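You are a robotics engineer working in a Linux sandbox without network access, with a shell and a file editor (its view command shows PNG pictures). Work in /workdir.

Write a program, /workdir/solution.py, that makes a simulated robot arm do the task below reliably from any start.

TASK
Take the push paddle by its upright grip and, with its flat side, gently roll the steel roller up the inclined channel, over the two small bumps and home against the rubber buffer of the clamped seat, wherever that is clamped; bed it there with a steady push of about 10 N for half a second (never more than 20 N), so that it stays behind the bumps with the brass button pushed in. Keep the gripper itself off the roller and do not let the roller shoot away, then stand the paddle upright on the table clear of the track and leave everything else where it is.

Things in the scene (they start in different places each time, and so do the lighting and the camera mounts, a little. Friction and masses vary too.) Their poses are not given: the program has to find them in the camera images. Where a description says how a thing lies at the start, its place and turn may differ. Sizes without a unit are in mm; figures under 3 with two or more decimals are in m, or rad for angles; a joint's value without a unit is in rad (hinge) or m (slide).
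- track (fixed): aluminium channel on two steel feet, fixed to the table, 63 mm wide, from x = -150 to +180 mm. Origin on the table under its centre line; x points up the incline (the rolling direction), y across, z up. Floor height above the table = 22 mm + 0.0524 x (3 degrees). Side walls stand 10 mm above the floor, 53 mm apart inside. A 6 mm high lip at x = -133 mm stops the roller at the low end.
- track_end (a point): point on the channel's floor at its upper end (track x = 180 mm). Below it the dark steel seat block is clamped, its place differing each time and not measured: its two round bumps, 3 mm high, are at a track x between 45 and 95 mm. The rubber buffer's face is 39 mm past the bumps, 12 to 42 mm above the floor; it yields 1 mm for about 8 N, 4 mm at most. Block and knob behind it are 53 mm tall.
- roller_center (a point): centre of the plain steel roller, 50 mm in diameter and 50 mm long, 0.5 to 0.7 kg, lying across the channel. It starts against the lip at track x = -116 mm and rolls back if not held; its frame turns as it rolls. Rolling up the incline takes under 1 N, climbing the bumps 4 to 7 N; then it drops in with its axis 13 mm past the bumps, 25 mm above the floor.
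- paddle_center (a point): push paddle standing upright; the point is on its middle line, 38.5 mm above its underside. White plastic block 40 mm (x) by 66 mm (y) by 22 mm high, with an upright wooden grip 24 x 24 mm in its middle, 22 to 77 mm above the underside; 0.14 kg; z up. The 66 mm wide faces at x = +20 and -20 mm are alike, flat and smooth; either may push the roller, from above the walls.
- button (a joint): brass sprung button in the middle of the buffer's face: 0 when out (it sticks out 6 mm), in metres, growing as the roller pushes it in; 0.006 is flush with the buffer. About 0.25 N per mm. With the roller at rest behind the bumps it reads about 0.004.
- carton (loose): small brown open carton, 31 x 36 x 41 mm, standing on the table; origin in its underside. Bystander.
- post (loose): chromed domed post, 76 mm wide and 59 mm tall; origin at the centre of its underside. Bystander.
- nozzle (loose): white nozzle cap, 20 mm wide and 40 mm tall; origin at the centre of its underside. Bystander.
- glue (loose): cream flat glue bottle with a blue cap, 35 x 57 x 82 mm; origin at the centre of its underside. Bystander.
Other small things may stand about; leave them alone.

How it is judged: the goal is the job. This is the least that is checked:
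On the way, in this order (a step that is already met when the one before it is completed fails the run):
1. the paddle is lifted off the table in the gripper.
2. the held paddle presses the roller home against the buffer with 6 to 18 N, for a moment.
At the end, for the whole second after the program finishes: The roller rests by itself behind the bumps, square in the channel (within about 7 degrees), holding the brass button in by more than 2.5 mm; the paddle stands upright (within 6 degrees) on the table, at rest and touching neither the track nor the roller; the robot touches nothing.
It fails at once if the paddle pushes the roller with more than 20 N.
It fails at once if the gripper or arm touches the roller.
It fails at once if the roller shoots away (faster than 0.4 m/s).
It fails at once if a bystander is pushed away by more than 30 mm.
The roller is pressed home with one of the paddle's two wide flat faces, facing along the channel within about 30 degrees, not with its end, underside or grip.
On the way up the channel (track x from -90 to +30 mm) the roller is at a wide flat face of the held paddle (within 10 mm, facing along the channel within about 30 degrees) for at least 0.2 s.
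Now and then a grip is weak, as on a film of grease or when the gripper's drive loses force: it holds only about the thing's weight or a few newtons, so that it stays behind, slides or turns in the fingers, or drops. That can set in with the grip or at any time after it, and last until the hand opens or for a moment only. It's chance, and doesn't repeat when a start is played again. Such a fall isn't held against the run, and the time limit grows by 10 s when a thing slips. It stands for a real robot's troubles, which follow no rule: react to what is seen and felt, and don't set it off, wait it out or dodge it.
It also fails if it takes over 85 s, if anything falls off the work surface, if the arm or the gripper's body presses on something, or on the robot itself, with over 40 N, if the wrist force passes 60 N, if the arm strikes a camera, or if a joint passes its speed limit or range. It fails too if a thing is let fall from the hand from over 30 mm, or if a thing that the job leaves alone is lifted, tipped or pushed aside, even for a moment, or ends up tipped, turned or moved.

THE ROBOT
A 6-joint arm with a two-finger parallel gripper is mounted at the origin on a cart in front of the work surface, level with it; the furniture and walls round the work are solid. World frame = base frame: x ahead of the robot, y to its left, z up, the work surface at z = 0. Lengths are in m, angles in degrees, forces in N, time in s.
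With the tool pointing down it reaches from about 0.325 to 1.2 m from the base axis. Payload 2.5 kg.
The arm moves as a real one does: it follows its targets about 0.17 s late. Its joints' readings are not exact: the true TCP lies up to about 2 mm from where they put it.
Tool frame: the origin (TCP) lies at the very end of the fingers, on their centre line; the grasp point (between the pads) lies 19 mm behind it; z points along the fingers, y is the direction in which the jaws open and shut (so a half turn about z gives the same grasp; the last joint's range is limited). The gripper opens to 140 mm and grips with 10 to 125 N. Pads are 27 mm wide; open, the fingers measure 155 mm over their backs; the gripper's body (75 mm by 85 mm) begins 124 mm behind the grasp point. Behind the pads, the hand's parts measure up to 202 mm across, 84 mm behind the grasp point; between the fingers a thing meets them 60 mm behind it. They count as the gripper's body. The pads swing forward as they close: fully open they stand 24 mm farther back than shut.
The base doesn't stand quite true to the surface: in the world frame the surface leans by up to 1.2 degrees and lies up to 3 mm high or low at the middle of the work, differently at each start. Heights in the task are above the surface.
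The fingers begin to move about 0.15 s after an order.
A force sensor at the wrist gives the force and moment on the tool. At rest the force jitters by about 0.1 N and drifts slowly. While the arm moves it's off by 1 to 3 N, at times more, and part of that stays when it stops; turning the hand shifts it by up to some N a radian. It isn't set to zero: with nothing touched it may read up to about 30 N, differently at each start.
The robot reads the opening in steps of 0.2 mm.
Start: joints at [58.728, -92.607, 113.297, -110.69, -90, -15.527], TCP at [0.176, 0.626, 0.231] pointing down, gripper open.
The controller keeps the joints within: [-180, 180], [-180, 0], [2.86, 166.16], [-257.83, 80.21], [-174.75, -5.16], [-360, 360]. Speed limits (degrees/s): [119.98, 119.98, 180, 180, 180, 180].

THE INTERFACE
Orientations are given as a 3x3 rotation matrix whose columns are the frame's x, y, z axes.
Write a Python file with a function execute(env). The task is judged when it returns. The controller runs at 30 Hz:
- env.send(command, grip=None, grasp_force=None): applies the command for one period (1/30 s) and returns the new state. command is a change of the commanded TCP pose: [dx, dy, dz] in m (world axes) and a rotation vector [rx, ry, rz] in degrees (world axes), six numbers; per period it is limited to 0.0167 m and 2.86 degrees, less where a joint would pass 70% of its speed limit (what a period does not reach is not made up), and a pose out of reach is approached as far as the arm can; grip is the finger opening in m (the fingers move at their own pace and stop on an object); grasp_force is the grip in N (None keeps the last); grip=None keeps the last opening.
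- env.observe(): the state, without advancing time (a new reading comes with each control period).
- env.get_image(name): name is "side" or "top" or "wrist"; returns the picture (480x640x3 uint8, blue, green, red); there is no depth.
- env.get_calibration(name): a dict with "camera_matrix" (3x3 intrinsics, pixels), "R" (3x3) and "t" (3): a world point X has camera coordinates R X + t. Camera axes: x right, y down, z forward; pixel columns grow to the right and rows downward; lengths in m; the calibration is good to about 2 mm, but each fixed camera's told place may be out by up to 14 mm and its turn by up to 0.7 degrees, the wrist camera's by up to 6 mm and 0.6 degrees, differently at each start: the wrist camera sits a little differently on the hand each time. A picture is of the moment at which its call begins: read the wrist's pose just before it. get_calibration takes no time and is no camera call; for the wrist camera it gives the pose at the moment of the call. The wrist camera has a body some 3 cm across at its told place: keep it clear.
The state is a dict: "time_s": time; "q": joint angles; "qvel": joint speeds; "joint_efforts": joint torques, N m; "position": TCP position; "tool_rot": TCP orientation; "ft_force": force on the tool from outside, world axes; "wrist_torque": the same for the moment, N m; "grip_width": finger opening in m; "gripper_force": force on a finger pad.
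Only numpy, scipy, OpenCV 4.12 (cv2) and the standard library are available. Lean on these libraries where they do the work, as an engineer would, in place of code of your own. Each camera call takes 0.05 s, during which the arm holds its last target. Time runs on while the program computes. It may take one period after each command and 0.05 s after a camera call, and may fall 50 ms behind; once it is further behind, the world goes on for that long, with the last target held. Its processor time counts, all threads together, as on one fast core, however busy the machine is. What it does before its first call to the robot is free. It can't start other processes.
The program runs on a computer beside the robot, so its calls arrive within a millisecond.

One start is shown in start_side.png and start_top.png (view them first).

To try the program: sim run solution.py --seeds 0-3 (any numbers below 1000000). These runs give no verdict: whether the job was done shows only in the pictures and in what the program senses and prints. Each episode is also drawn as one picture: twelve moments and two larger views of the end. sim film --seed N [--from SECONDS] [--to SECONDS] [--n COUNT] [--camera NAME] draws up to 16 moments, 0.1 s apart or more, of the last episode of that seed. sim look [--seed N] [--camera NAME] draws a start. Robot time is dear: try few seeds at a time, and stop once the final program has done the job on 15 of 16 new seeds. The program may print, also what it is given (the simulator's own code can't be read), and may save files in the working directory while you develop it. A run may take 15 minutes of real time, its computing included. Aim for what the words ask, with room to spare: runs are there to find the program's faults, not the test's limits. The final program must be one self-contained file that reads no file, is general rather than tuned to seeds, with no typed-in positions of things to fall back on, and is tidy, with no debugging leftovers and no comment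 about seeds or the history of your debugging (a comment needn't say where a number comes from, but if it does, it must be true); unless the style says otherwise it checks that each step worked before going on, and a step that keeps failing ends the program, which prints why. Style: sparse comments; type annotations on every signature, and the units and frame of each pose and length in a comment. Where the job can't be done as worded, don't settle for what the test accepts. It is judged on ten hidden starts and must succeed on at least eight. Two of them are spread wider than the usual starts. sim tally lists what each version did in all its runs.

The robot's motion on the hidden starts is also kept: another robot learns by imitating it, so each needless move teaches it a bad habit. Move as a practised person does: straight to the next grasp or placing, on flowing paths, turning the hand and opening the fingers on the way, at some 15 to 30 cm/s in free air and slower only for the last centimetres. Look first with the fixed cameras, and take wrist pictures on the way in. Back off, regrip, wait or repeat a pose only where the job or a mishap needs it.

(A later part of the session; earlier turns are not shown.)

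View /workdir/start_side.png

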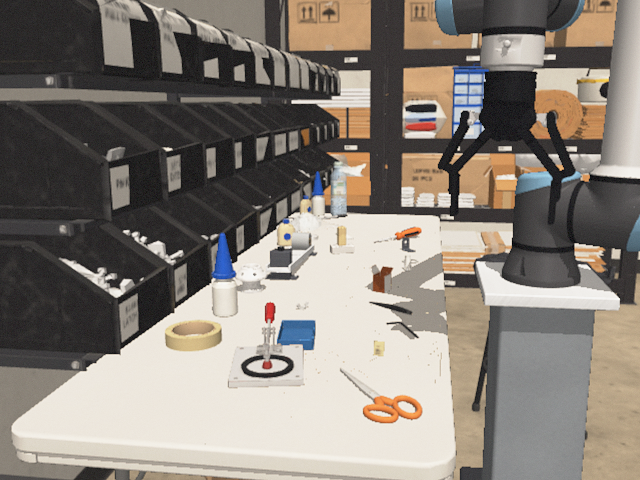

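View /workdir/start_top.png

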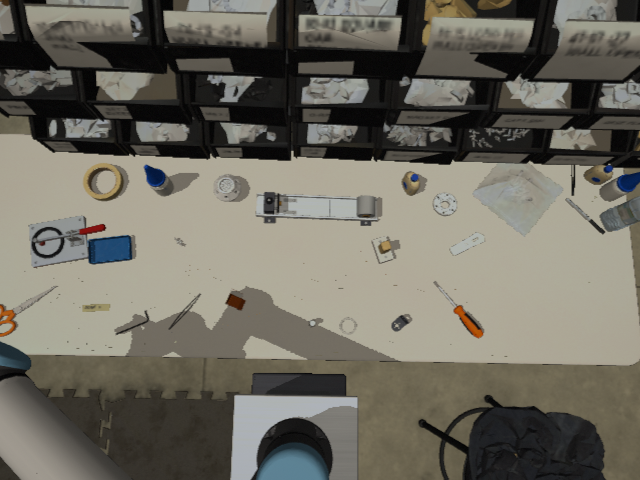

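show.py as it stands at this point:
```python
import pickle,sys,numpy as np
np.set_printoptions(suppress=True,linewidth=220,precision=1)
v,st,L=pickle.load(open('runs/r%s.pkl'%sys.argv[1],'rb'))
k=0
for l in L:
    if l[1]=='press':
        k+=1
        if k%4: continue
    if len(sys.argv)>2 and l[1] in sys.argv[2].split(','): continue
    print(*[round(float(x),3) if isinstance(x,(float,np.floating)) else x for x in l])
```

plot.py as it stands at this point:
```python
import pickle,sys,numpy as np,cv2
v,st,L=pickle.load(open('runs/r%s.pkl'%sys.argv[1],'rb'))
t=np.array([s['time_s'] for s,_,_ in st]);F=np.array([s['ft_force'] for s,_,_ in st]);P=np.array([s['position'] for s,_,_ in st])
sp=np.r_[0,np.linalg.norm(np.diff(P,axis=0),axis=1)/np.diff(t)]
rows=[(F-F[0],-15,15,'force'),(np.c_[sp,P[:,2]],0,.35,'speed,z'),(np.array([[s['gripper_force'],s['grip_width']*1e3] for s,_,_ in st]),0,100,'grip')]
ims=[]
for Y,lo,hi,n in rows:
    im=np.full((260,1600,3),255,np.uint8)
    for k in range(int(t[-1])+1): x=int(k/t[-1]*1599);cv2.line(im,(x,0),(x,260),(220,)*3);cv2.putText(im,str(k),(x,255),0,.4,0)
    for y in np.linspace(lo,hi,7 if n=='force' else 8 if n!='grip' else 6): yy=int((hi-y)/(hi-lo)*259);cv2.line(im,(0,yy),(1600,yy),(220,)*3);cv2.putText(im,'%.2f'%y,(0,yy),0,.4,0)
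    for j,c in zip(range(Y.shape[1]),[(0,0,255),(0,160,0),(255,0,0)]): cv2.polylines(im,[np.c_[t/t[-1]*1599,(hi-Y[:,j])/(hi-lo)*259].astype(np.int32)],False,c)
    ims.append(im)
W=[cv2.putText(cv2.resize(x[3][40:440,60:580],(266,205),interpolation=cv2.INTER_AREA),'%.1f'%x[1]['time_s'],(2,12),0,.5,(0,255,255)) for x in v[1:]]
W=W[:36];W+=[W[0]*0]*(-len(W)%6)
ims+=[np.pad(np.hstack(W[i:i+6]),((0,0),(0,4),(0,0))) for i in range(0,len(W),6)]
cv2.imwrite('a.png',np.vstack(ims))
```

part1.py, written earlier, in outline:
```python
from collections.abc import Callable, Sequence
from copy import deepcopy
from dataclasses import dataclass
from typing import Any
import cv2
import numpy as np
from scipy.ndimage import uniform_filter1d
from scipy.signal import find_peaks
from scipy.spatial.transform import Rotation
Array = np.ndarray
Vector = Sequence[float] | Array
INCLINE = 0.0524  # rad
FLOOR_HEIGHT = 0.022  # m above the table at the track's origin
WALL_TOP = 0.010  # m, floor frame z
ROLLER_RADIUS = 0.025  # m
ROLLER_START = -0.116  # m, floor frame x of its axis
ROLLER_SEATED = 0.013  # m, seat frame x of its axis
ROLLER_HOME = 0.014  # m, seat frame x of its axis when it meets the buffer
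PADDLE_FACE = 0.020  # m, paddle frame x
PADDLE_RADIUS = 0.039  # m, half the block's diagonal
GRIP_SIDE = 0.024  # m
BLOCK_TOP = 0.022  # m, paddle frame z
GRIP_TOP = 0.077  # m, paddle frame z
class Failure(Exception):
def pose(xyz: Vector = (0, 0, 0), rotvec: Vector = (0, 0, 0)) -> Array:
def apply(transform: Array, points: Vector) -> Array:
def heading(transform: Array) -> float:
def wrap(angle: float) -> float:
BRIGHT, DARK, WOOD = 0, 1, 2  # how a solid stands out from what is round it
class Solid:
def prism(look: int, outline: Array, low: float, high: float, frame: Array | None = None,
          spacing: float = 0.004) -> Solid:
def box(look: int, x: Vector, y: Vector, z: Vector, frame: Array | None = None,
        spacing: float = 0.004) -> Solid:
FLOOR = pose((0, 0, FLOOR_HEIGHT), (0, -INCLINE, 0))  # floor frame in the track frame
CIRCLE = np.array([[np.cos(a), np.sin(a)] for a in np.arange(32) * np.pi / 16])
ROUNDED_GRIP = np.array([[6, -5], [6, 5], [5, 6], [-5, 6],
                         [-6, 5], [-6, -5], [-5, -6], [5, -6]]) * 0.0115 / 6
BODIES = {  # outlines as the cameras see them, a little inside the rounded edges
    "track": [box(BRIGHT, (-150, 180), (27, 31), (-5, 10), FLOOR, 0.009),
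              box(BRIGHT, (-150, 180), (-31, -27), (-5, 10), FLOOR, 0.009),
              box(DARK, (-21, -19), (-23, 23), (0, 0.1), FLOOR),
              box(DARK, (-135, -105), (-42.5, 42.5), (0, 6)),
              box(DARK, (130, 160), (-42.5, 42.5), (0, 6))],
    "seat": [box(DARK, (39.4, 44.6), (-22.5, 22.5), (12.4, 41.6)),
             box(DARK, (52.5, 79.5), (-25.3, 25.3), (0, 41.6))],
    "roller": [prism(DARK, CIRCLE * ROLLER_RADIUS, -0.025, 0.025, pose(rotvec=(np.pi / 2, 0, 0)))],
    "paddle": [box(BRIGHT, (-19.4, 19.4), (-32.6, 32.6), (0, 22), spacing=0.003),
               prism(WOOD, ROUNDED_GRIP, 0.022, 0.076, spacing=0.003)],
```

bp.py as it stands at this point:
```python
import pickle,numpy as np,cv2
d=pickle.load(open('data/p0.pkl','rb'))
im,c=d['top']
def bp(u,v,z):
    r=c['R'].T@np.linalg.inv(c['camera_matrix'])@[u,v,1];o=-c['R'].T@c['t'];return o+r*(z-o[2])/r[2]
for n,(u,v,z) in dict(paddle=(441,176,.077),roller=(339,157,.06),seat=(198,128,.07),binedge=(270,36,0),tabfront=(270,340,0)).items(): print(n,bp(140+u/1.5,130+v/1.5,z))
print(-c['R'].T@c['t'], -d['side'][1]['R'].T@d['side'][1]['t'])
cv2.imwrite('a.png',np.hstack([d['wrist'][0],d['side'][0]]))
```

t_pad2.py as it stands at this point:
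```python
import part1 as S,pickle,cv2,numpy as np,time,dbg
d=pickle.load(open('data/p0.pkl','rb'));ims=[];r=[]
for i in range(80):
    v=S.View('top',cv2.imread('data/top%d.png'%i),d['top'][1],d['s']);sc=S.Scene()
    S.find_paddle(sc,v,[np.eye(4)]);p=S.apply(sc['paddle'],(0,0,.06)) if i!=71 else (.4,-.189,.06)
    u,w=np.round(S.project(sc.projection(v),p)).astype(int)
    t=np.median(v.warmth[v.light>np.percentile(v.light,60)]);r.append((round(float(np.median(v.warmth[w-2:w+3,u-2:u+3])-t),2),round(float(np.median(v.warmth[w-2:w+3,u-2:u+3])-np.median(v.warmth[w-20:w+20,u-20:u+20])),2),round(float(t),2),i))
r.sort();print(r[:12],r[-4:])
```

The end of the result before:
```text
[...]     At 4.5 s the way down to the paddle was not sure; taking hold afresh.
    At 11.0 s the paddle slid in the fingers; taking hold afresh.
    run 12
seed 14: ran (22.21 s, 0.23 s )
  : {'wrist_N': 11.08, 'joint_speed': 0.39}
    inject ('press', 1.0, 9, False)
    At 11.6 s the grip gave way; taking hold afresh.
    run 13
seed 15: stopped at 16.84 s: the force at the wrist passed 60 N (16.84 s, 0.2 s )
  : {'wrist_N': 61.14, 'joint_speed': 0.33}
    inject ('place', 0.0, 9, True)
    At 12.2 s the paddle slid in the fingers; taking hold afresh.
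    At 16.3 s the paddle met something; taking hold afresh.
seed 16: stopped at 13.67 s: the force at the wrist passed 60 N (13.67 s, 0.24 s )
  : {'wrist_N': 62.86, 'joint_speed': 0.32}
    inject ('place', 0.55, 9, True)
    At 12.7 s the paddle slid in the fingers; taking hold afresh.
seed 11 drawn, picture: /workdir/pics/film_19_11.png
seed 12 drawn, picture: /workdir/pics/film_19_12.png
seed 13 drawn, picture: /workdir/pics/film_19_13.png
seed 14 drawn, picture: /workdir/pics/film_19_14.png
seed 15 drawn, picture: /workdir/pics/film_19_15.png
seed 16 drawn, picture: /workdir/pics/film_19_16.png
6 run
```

```bash
cd /workdir; for i in 14 11 12 13; do echo == $i; python3 show.py $i press | cut -c1-110 | sed 's/\[  .*//' | paste -sd'|' ; done; sim film --seed 15 --from 11.6 --to 16.8 --n 16 --camera wrist;  sim film --seed 16 --from 12.1 --to 13.7 --n 16 --camera wrist; ls pics -t | head -3
```

```text
== 14
2.233 update left 0.769 |2.233 update track 0.54 |2.283 update paddle 0 |2.7 update track 0.467 |2.7 update paddle 0 |3.15 update track 0.583 |3.15 update paddle 0.723 |3.6 update track 0.534 |3.6 update paddle 0.747 |4.05 update track 0.502 |4.05 update paddle 0.737 |5.2 held [-0.3 -0.4 43.3] [ 1.6 -1.4] 58.713 0.022|5.2 carry 0.008 0.094|5.2 INJECT ('held', -0.0, 9, True)|5.617 change -5.512 -11.596|5.833 slipped 27.573 [ 410.8 -231.1   27.5] 59.0 0.022|7.0 touch False [ 409.7 -230.2    1.3]|7.417 settled True 0.798 [-0.4 -0.5  0.  -0.   0.1 -0.5]|7.967 held [-0.2 -0.4 43.2] [ 1.6 -1.9] 58.967 0.022|7.967 carry 0.008 0.094|8.383 change 0.02 -0.004|8.8 change 0.014 -0.272|9.217 change -0.01 -0.291|9.633 change 0.017 -0.252|10.05 change 0.022 -0.287|10.467 change 0.025 -0.243|12.317 change 0.027 -0.28|16.483 place [598.2  11.3   0. ] 0.046|16.967 seated 0.384 0.0|17.983 slipped 0.426 [525.2 146.4  39.6] 59.329 0.022|17.983 seated 0.476 2.665|18.583 touch False [525.1 146.4  34.1]|19.0 settled True 0.798 [ 1.5 -1.3 -0.  -0.   0.1  5.9]|19.583 held [-0.5 -1.5 43.5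] [ 1.3 -4.7] 59.933 0.022|23.75 place [598.1  11.3   0. ] 0.046|23.833 change -0.008 0.201|24.25 change -0.005 0.04|24.667 change 0.005 0.055|25.083 change -0.001 0.266|25.5 change -0.008 0.024|25.9 touch True [597.9  11.3   2.3]|27.283 final 0.888 [ 0.3 -0.2 -1.   1.8  5.3 -6.9]
== 11
2.383 update left 0.689 |2.383 update track 0.861 |2.383 update paddle 0 |2.833 update track 0.876 |2.833 update paddle 0 |3.283 update track 0.883 |3.283 update paddle 0 |3.733 update track 0.875 |3.733 update paddle 0 |4.183 update track 0 |4.183 update paddle 0.931 |4.633 update track 0 |4.633 update paddle 0.888 |5.45 held [ 0.4 -0.2 43.5] [ 2.8 -1.5] 59.003 0.022|5.45 carry 0.038 0.034|5.867 change 0.001 0.024|6.283 change 0.001 0.021|6.283 INJECT ('held', 0.8, 0.5, True)|6.833 slipped 29.661 [ 581.9 -205.5   34.1] 59.0 0.022|7.067 touch True [ 584.1 -212.7   34. ]|7.483 settled True 0.852 [ 0.1 -1.2 -0.  -0.  -0.   2.8]|8.533 held [ 0.3 -0.  43.3] [ 2.7 -1.6] 59.649 0.022|8.533 carry 0.038 0.034|8.95 change 0.278 -0.015|9.367 change 0.014 -0.003|9.783 change 0.009 0.016|10.2 change 0.015 0.009|12.05 change 0.287 0.065|15.283 place [480.6 119.2   0. ] 0.046|15.733 seated 0.689 -1.415|15.733 change 0.29 0.098|16.15 change 0.018 -0.064|16.567 change 0.308 0.033|17.7 touch True [480.4 119.3  -2.3]|19.083 final 0.945 [-0.2 -0.5 -0.5  0.7  1.3  2.3]
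== 12
2.308 update left 0.74 |2.308 update track 0.738 |2.308 update paddle 0 |2.758 update track 0.821 |2.758 update paddle 0 |3.208 update track 0.773 |3.208 update paddle 0 |3.658 update track 0.809 |3.658 update paddle 0 |4.108 update track 0.65 |4.108 update paddle 0 |5.392 search True 0.866 [[ 558.6 -829.5    2.9  558.1]| [ 829.4  558.5   -8.1 -342.4]| | |6.942 held [ 0.3  0.  43.3] [ 2.5 -0.9] 59.14 0.022|6.942 carry 0.038 0.034|7.358 change 0.008 -0.026|7.775 change 0.01 -0.01|8.192 change -0.012 -0.015|8.608 change 0.009 0.213|8.992 change 0.009 0.338|9.358 INJECT ('held', 2.4, 9, True)|11.075 change -3.305 -5.922|11.258 slipped 8.1 [634.6 141.7  39.4] 59.0 0.022|11.258 seated 0.229 0.0|12.125 touch False [634.6 141.6  33.8]|12.542 settled True 0.882 [ -1.6   0.2   0.   -0.   -0.  -29.6]|13.125 held [ 0.5 -1.7 43.8] [ 2.1 -1.1] 58.976 0.022|16.325 place [526.5 161.6   0. ] 0.046|16.775 seated 0.435 -2.38|16.775 change -0.001 -0.012|17.192 change 0.021 -0.022|17.608 change 0.001 0.011|18.475 touch True [526.5 161.6   0. ]|19.858 final 0.923 [ 0.3 -0.1 -0.4  6.1 -1.1 -6.4]
== 13
2.692 update left 0.763 |2.692 update track 0.66 |2.692 update paddle 0 |3.142 update track 0.741 |3.142 update paddle 0 |3.592 update track 0.76 |3.592 update paddle 0.783 |4.042 update track 0.719 |4.042 update paddle 0.848 |4.492 update track 0 |4.492 update paddle 0.872 |5.608 held [ 0.1  0.3 43.2] [ 2.1 -2. ] 59.163 0.022|5.608 carry 0.038 0.034|6.025 change -0.299 -0.008|6.408 change 0.017 -0.02|6.792 change 0.011 -0.009|7.175 change 0.039 -0.128|7.592 change 0.01 -0.09|9.242 change -0.078 -0.144|11.475 INJECT ('press', 1.0, 9, False)|12.925 slipped 7.792 [587.3   1.3  38.6] 1.658 0.025|12.925 seated 0.581 -1.428|13.192 touch True [587.5   1.   38.2]|13.608 settled True 0.814 [ 1.4  0.5 -0.  -0.   0.   1.6]|14.325 held [ 0.5  1.6 43.6] [ 3.3 -0.8] 59.744 0.022|17.425 place [485.   -3.7   0. ] 0.045|17.508 change 0.043 0.107|17.925 change 0.001 -0.229|18.342 change 0.018 0.082|18.758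 change 0.016 0.052|19.525 touch True [484.8  -3.6  -0.2]|20.908 final 0.819 [-0.2 -0.6 -0.6  1.5  0.2  1.6]
picture: /workdir/pics/part_0_15.png
picture: /workdir/pics/part_1_16.png
part_1_16.png
part_0_15.png
film_19_16.png
```

View /workdir/pics/part_0_15.png

View /workdir/pics/part_1_16.png

```bash
cd /workdir; python3 plot.py 12; cp a.png b.png; python3 plot.py 14
```

View /workdir/a.png

View /workdir/b.png

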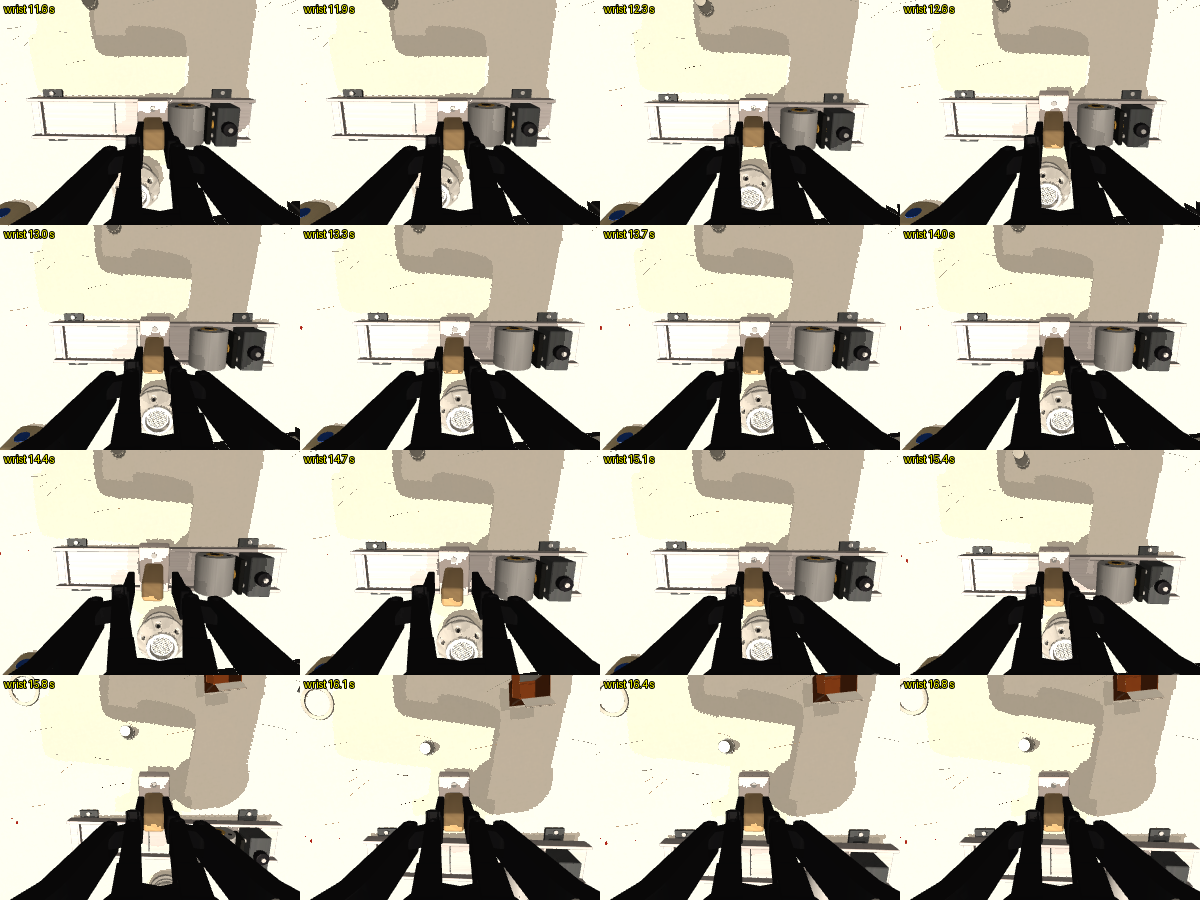

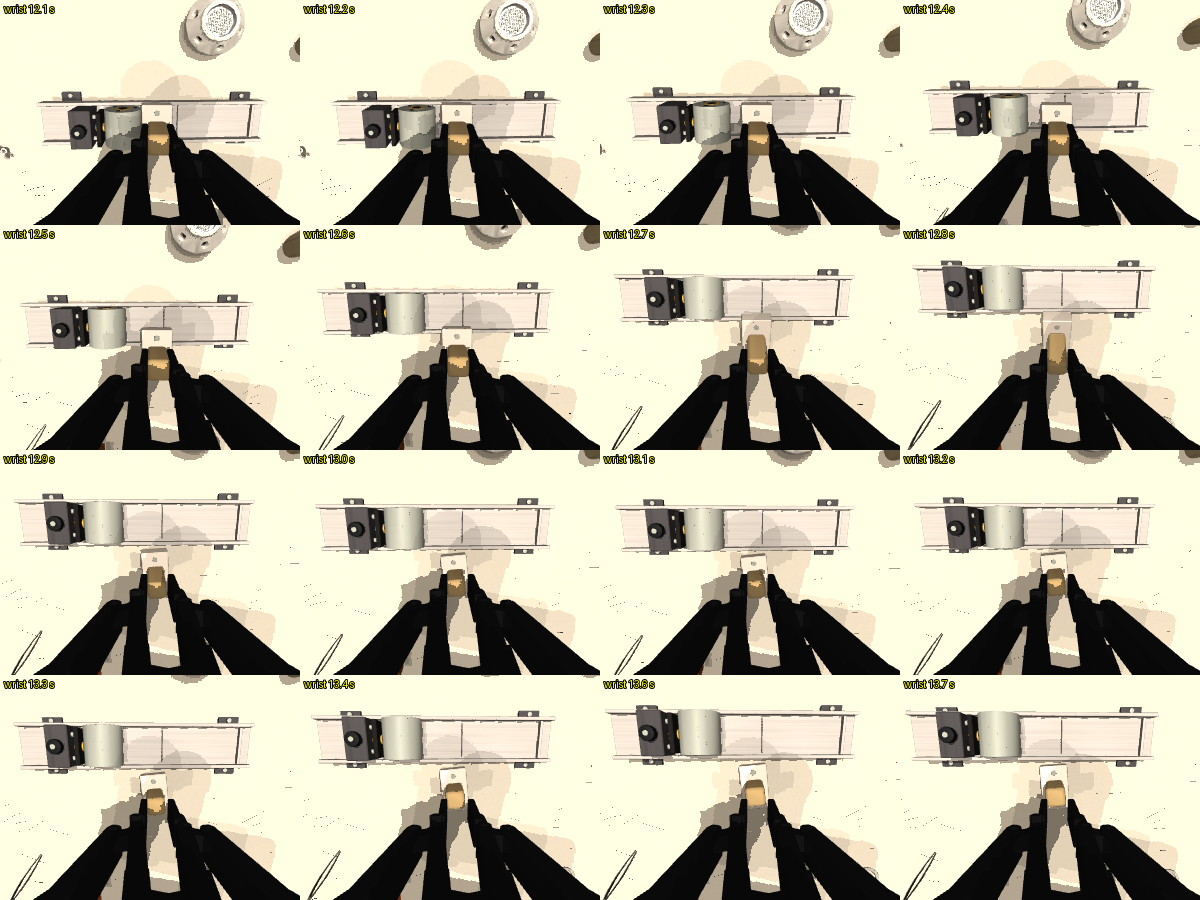

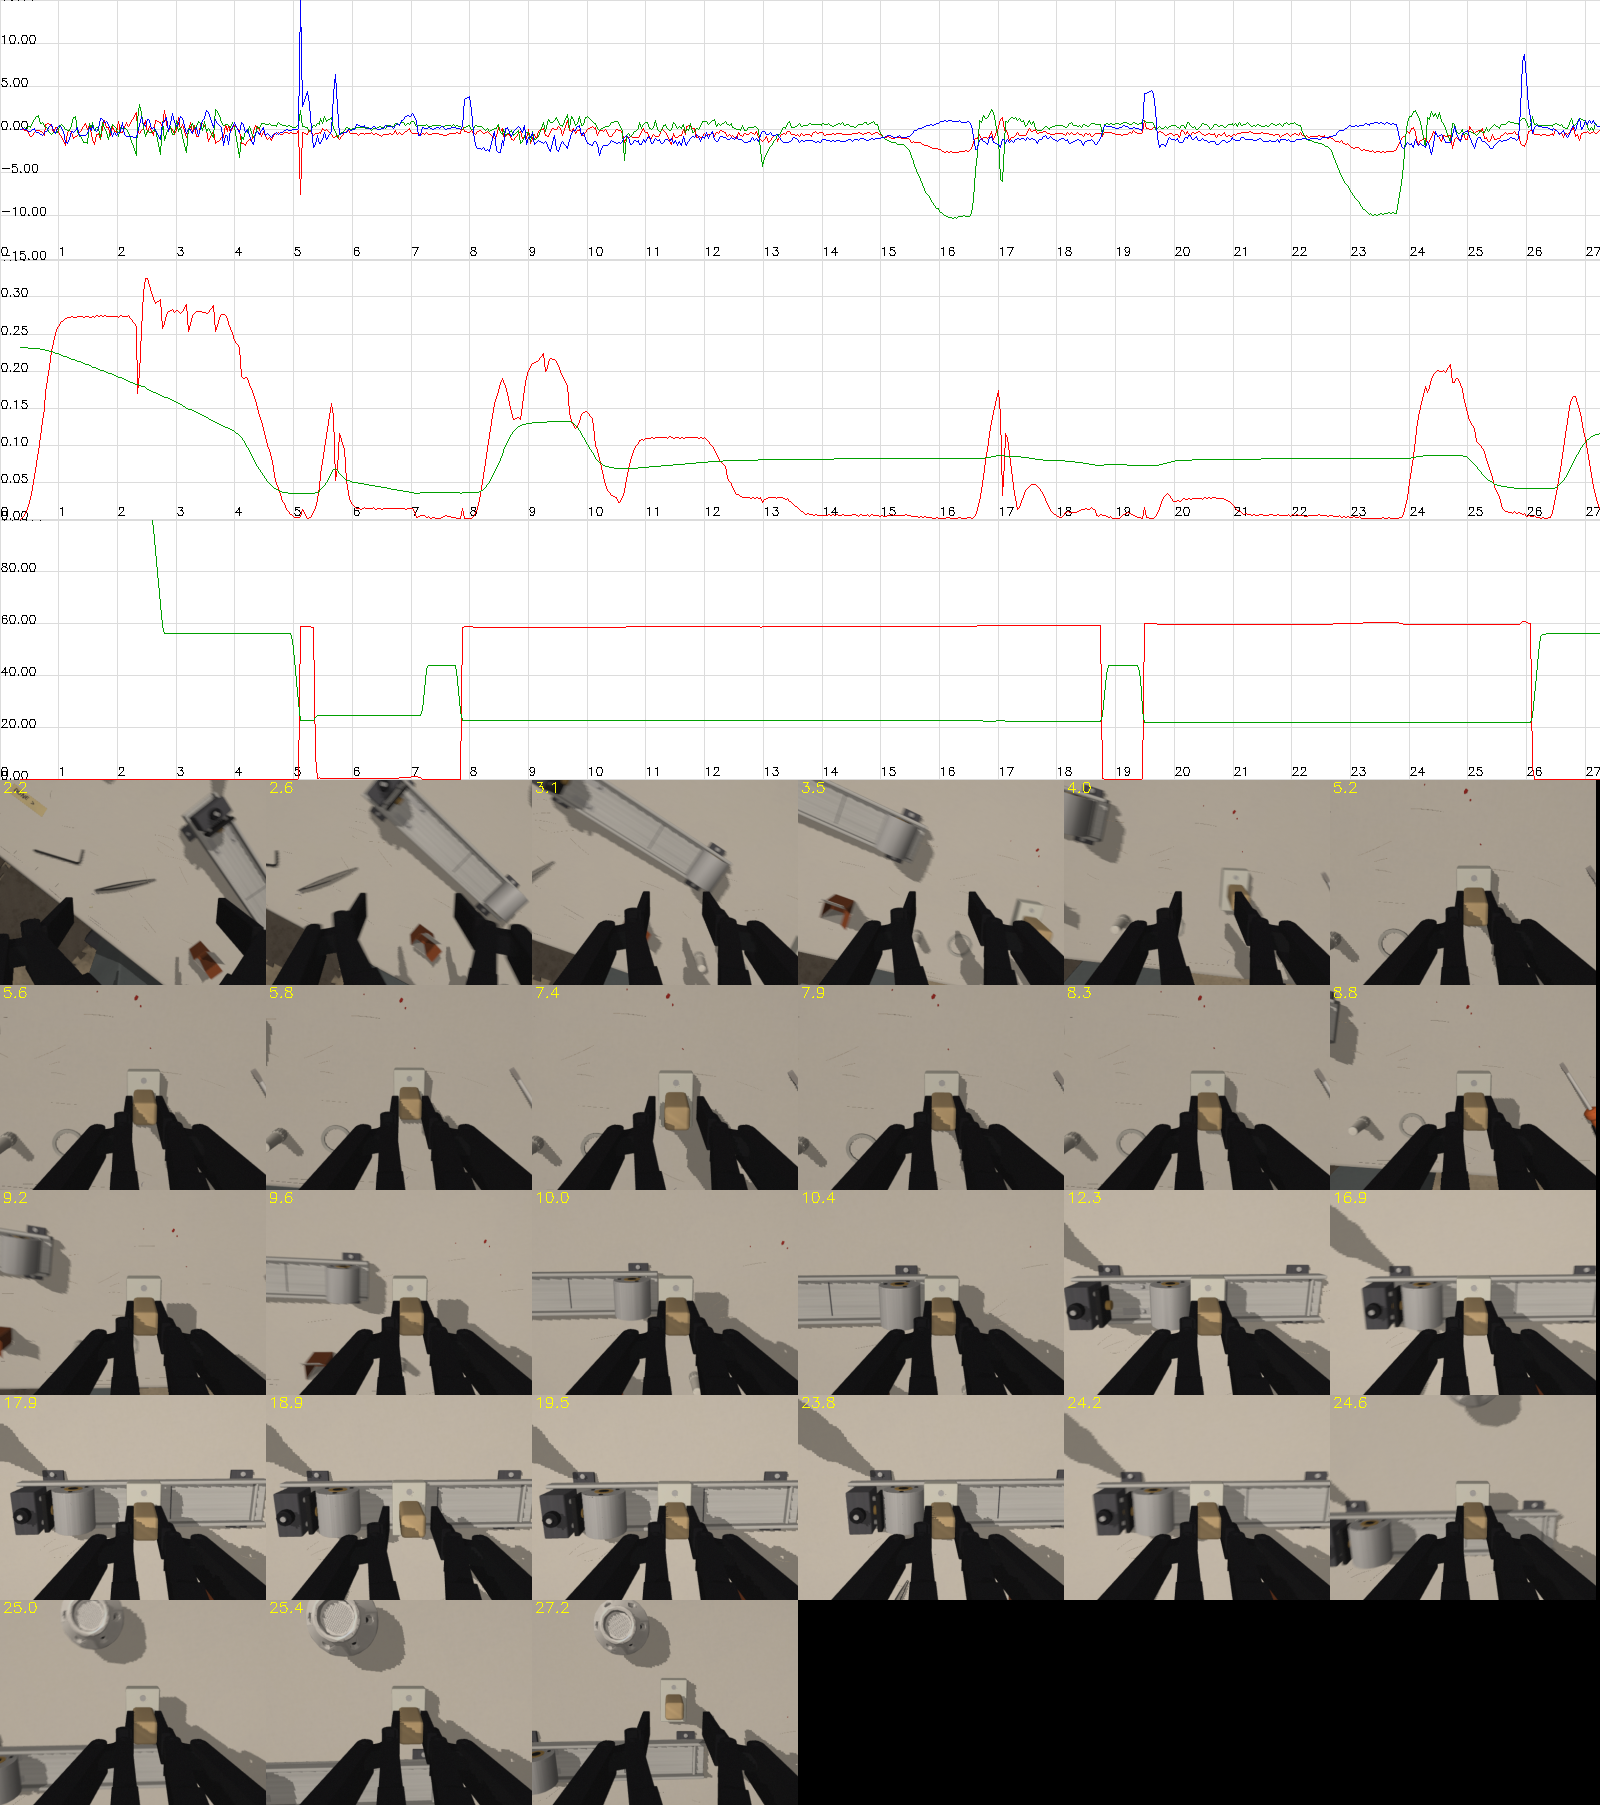

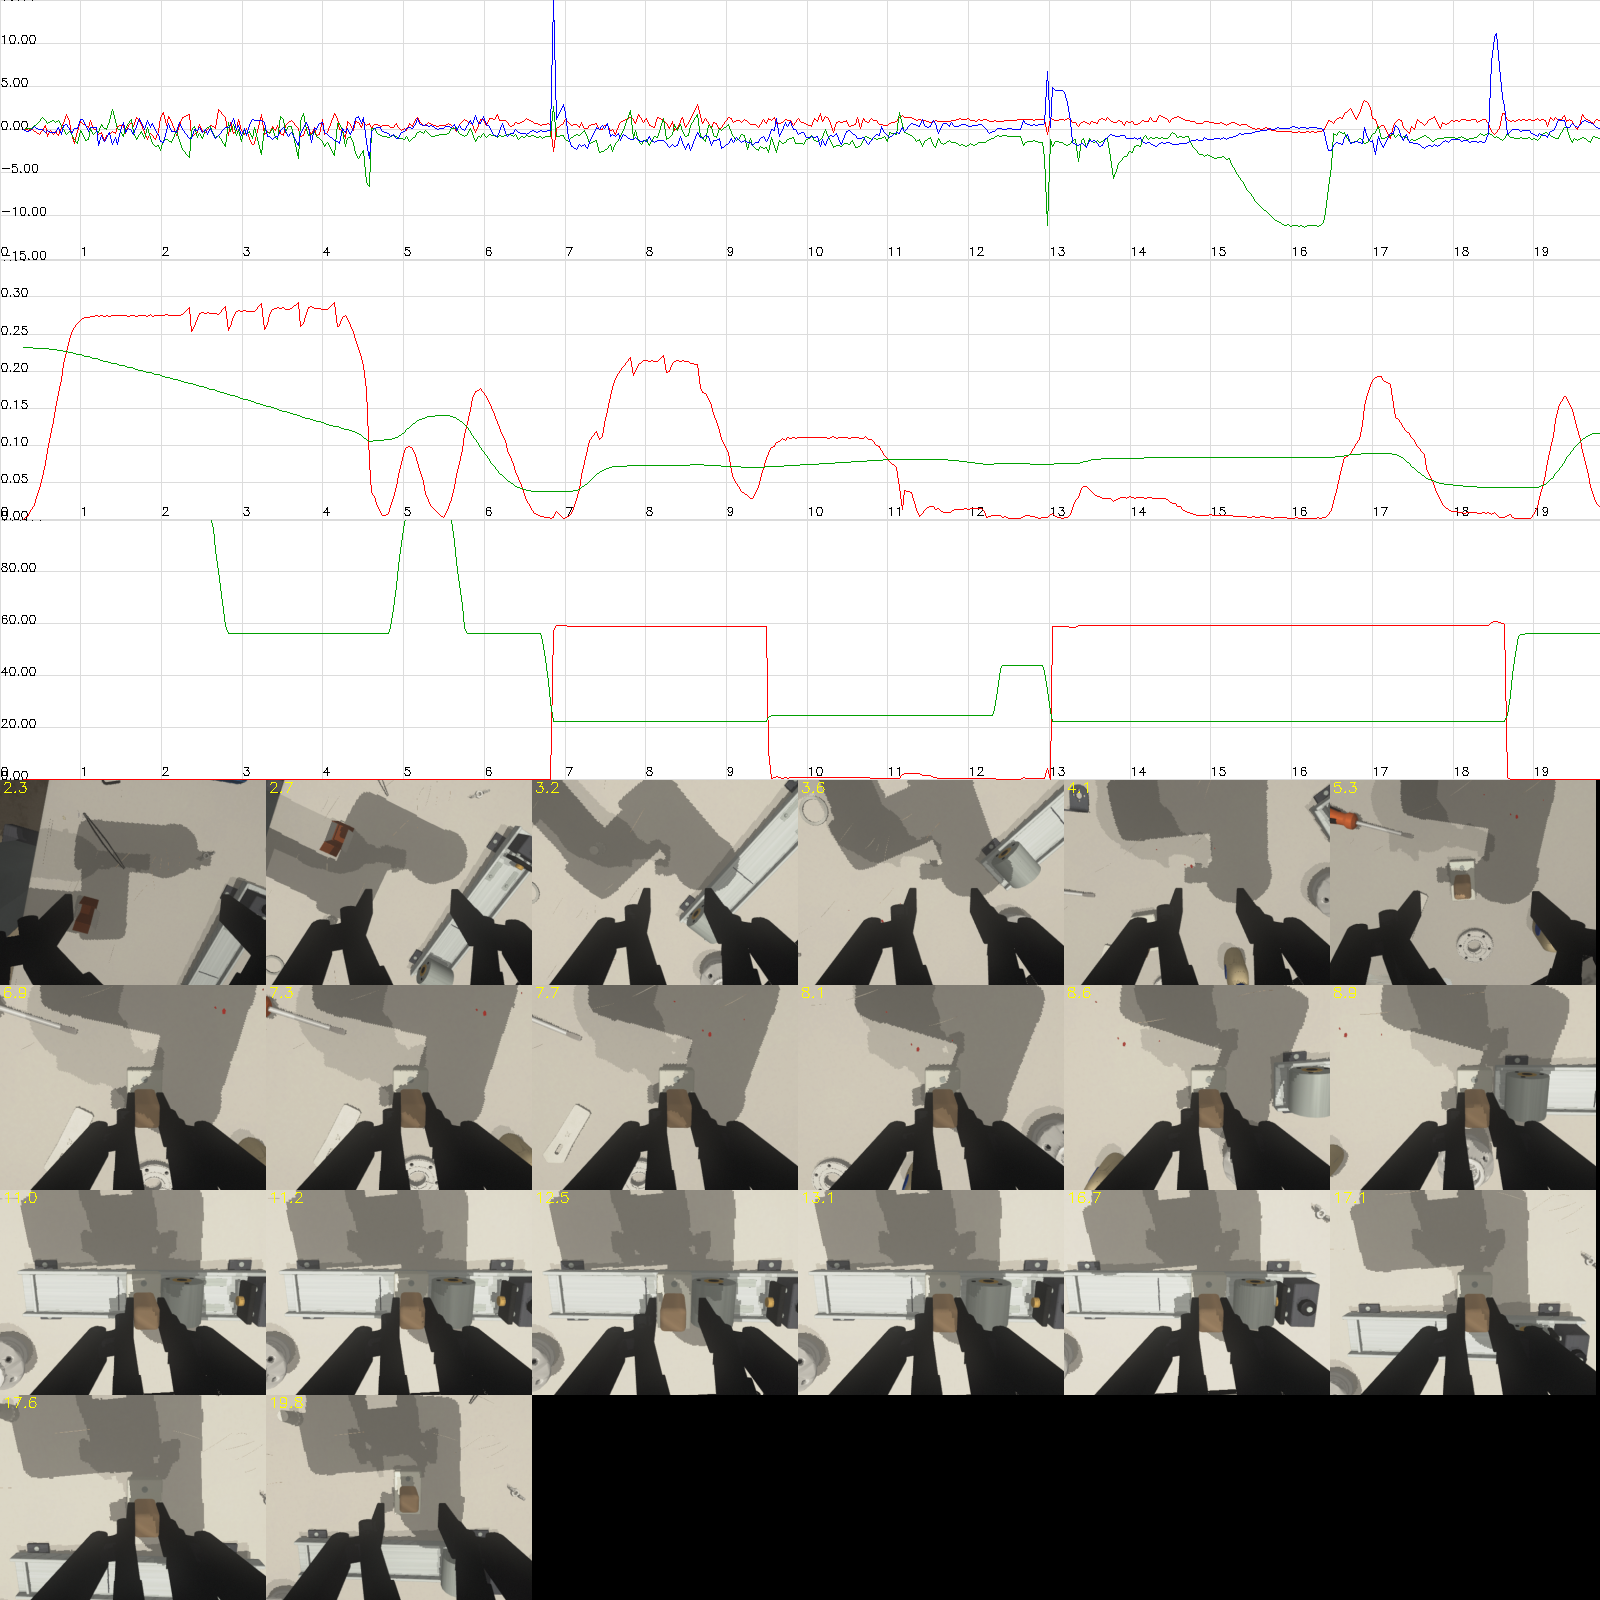

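```bash
cd /workdir; for s in $(seq 80 199); do f=$(sim look --seed $s --camera top | awk '{print $2}'); mv $f data/top$s.png; done
cat > t_tight.py <<'E'
import part1 as S,pickle,cv2,numpy as np,dbg
d=pickle.load(open('data/p0.pkl','rb'));R=[];X=[]
for i in range(200):
    v=S.View('top',cv2.imread('data/top%d.png'%i),d['top'][1],d['s']);sc=S.Scene()
    try:S.find_track(sc,v)
    except S.Failure: print(i,'notrack');continue
    a=sc.last;ok=S.find_paddle(sc,v,[np.eye(4)])
    if a<.63 or sc.last<.68: print(i,a,ok,sc.last)
    C=S.Clutter(sc,v);T=sc['track'];X.append([*sc.state[15:19],*sc['paddle'][:2,3],C.rack])
    g=np.mgrid[-190:-150:3,-33:34:3].reshape(2,-1).T/1e3
    room=C.room(S.apply(T,np.c_[g,0*g[:,0]])).min()
    M=np.c_[-T[:3,0]/1000,-T[:3,1]/1000*-1,S.apply(T,(-.05,-.1,.0))];H=sc.projection(v)@np.vstack([M,[0,0,1]])
    im=cv2.warpPerspective(v.image,H,(240,200),flags=cv2.INTER_CUBIC|cv2.WARP_INVERSE_MAP);cv2.rectangle(im,(99,67),(139,133),(0,0,255));cv2.putText(im,'%d %d'%(i,room*1e3),(2,14),0,.5,(0,255,255))
    R.append((room,i,im))
R.sort(key=lambda r:r[:2]);cv2.imwrite('a.png',dbg.grid([r[2] for r in R[:56]],8));print(np.percentile(X,[0,5,50,95,100],axis=0).round(3))
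E
python3 t_tight.py
```

View /workdir/a.png

```text
74 0.6217054724693298 True 0.8447601199150085
90 notrack
[[ 0.43  -0.127  1.245  0.041  0.337 -0.348  0.762]
 [ 0.475 -0.061  1.366  0.045  0.385 -0.329  0.78 ]
 [ 0.587  0.055  1.553  0.065  0.486 -0.251  0.802]
 [ 0.648  0.17   1.753  0.089  0.595 -0.163  0.822]
 [ 0.681  0.22   1.835  0.093  0.643 -0.118  0.852]]
```

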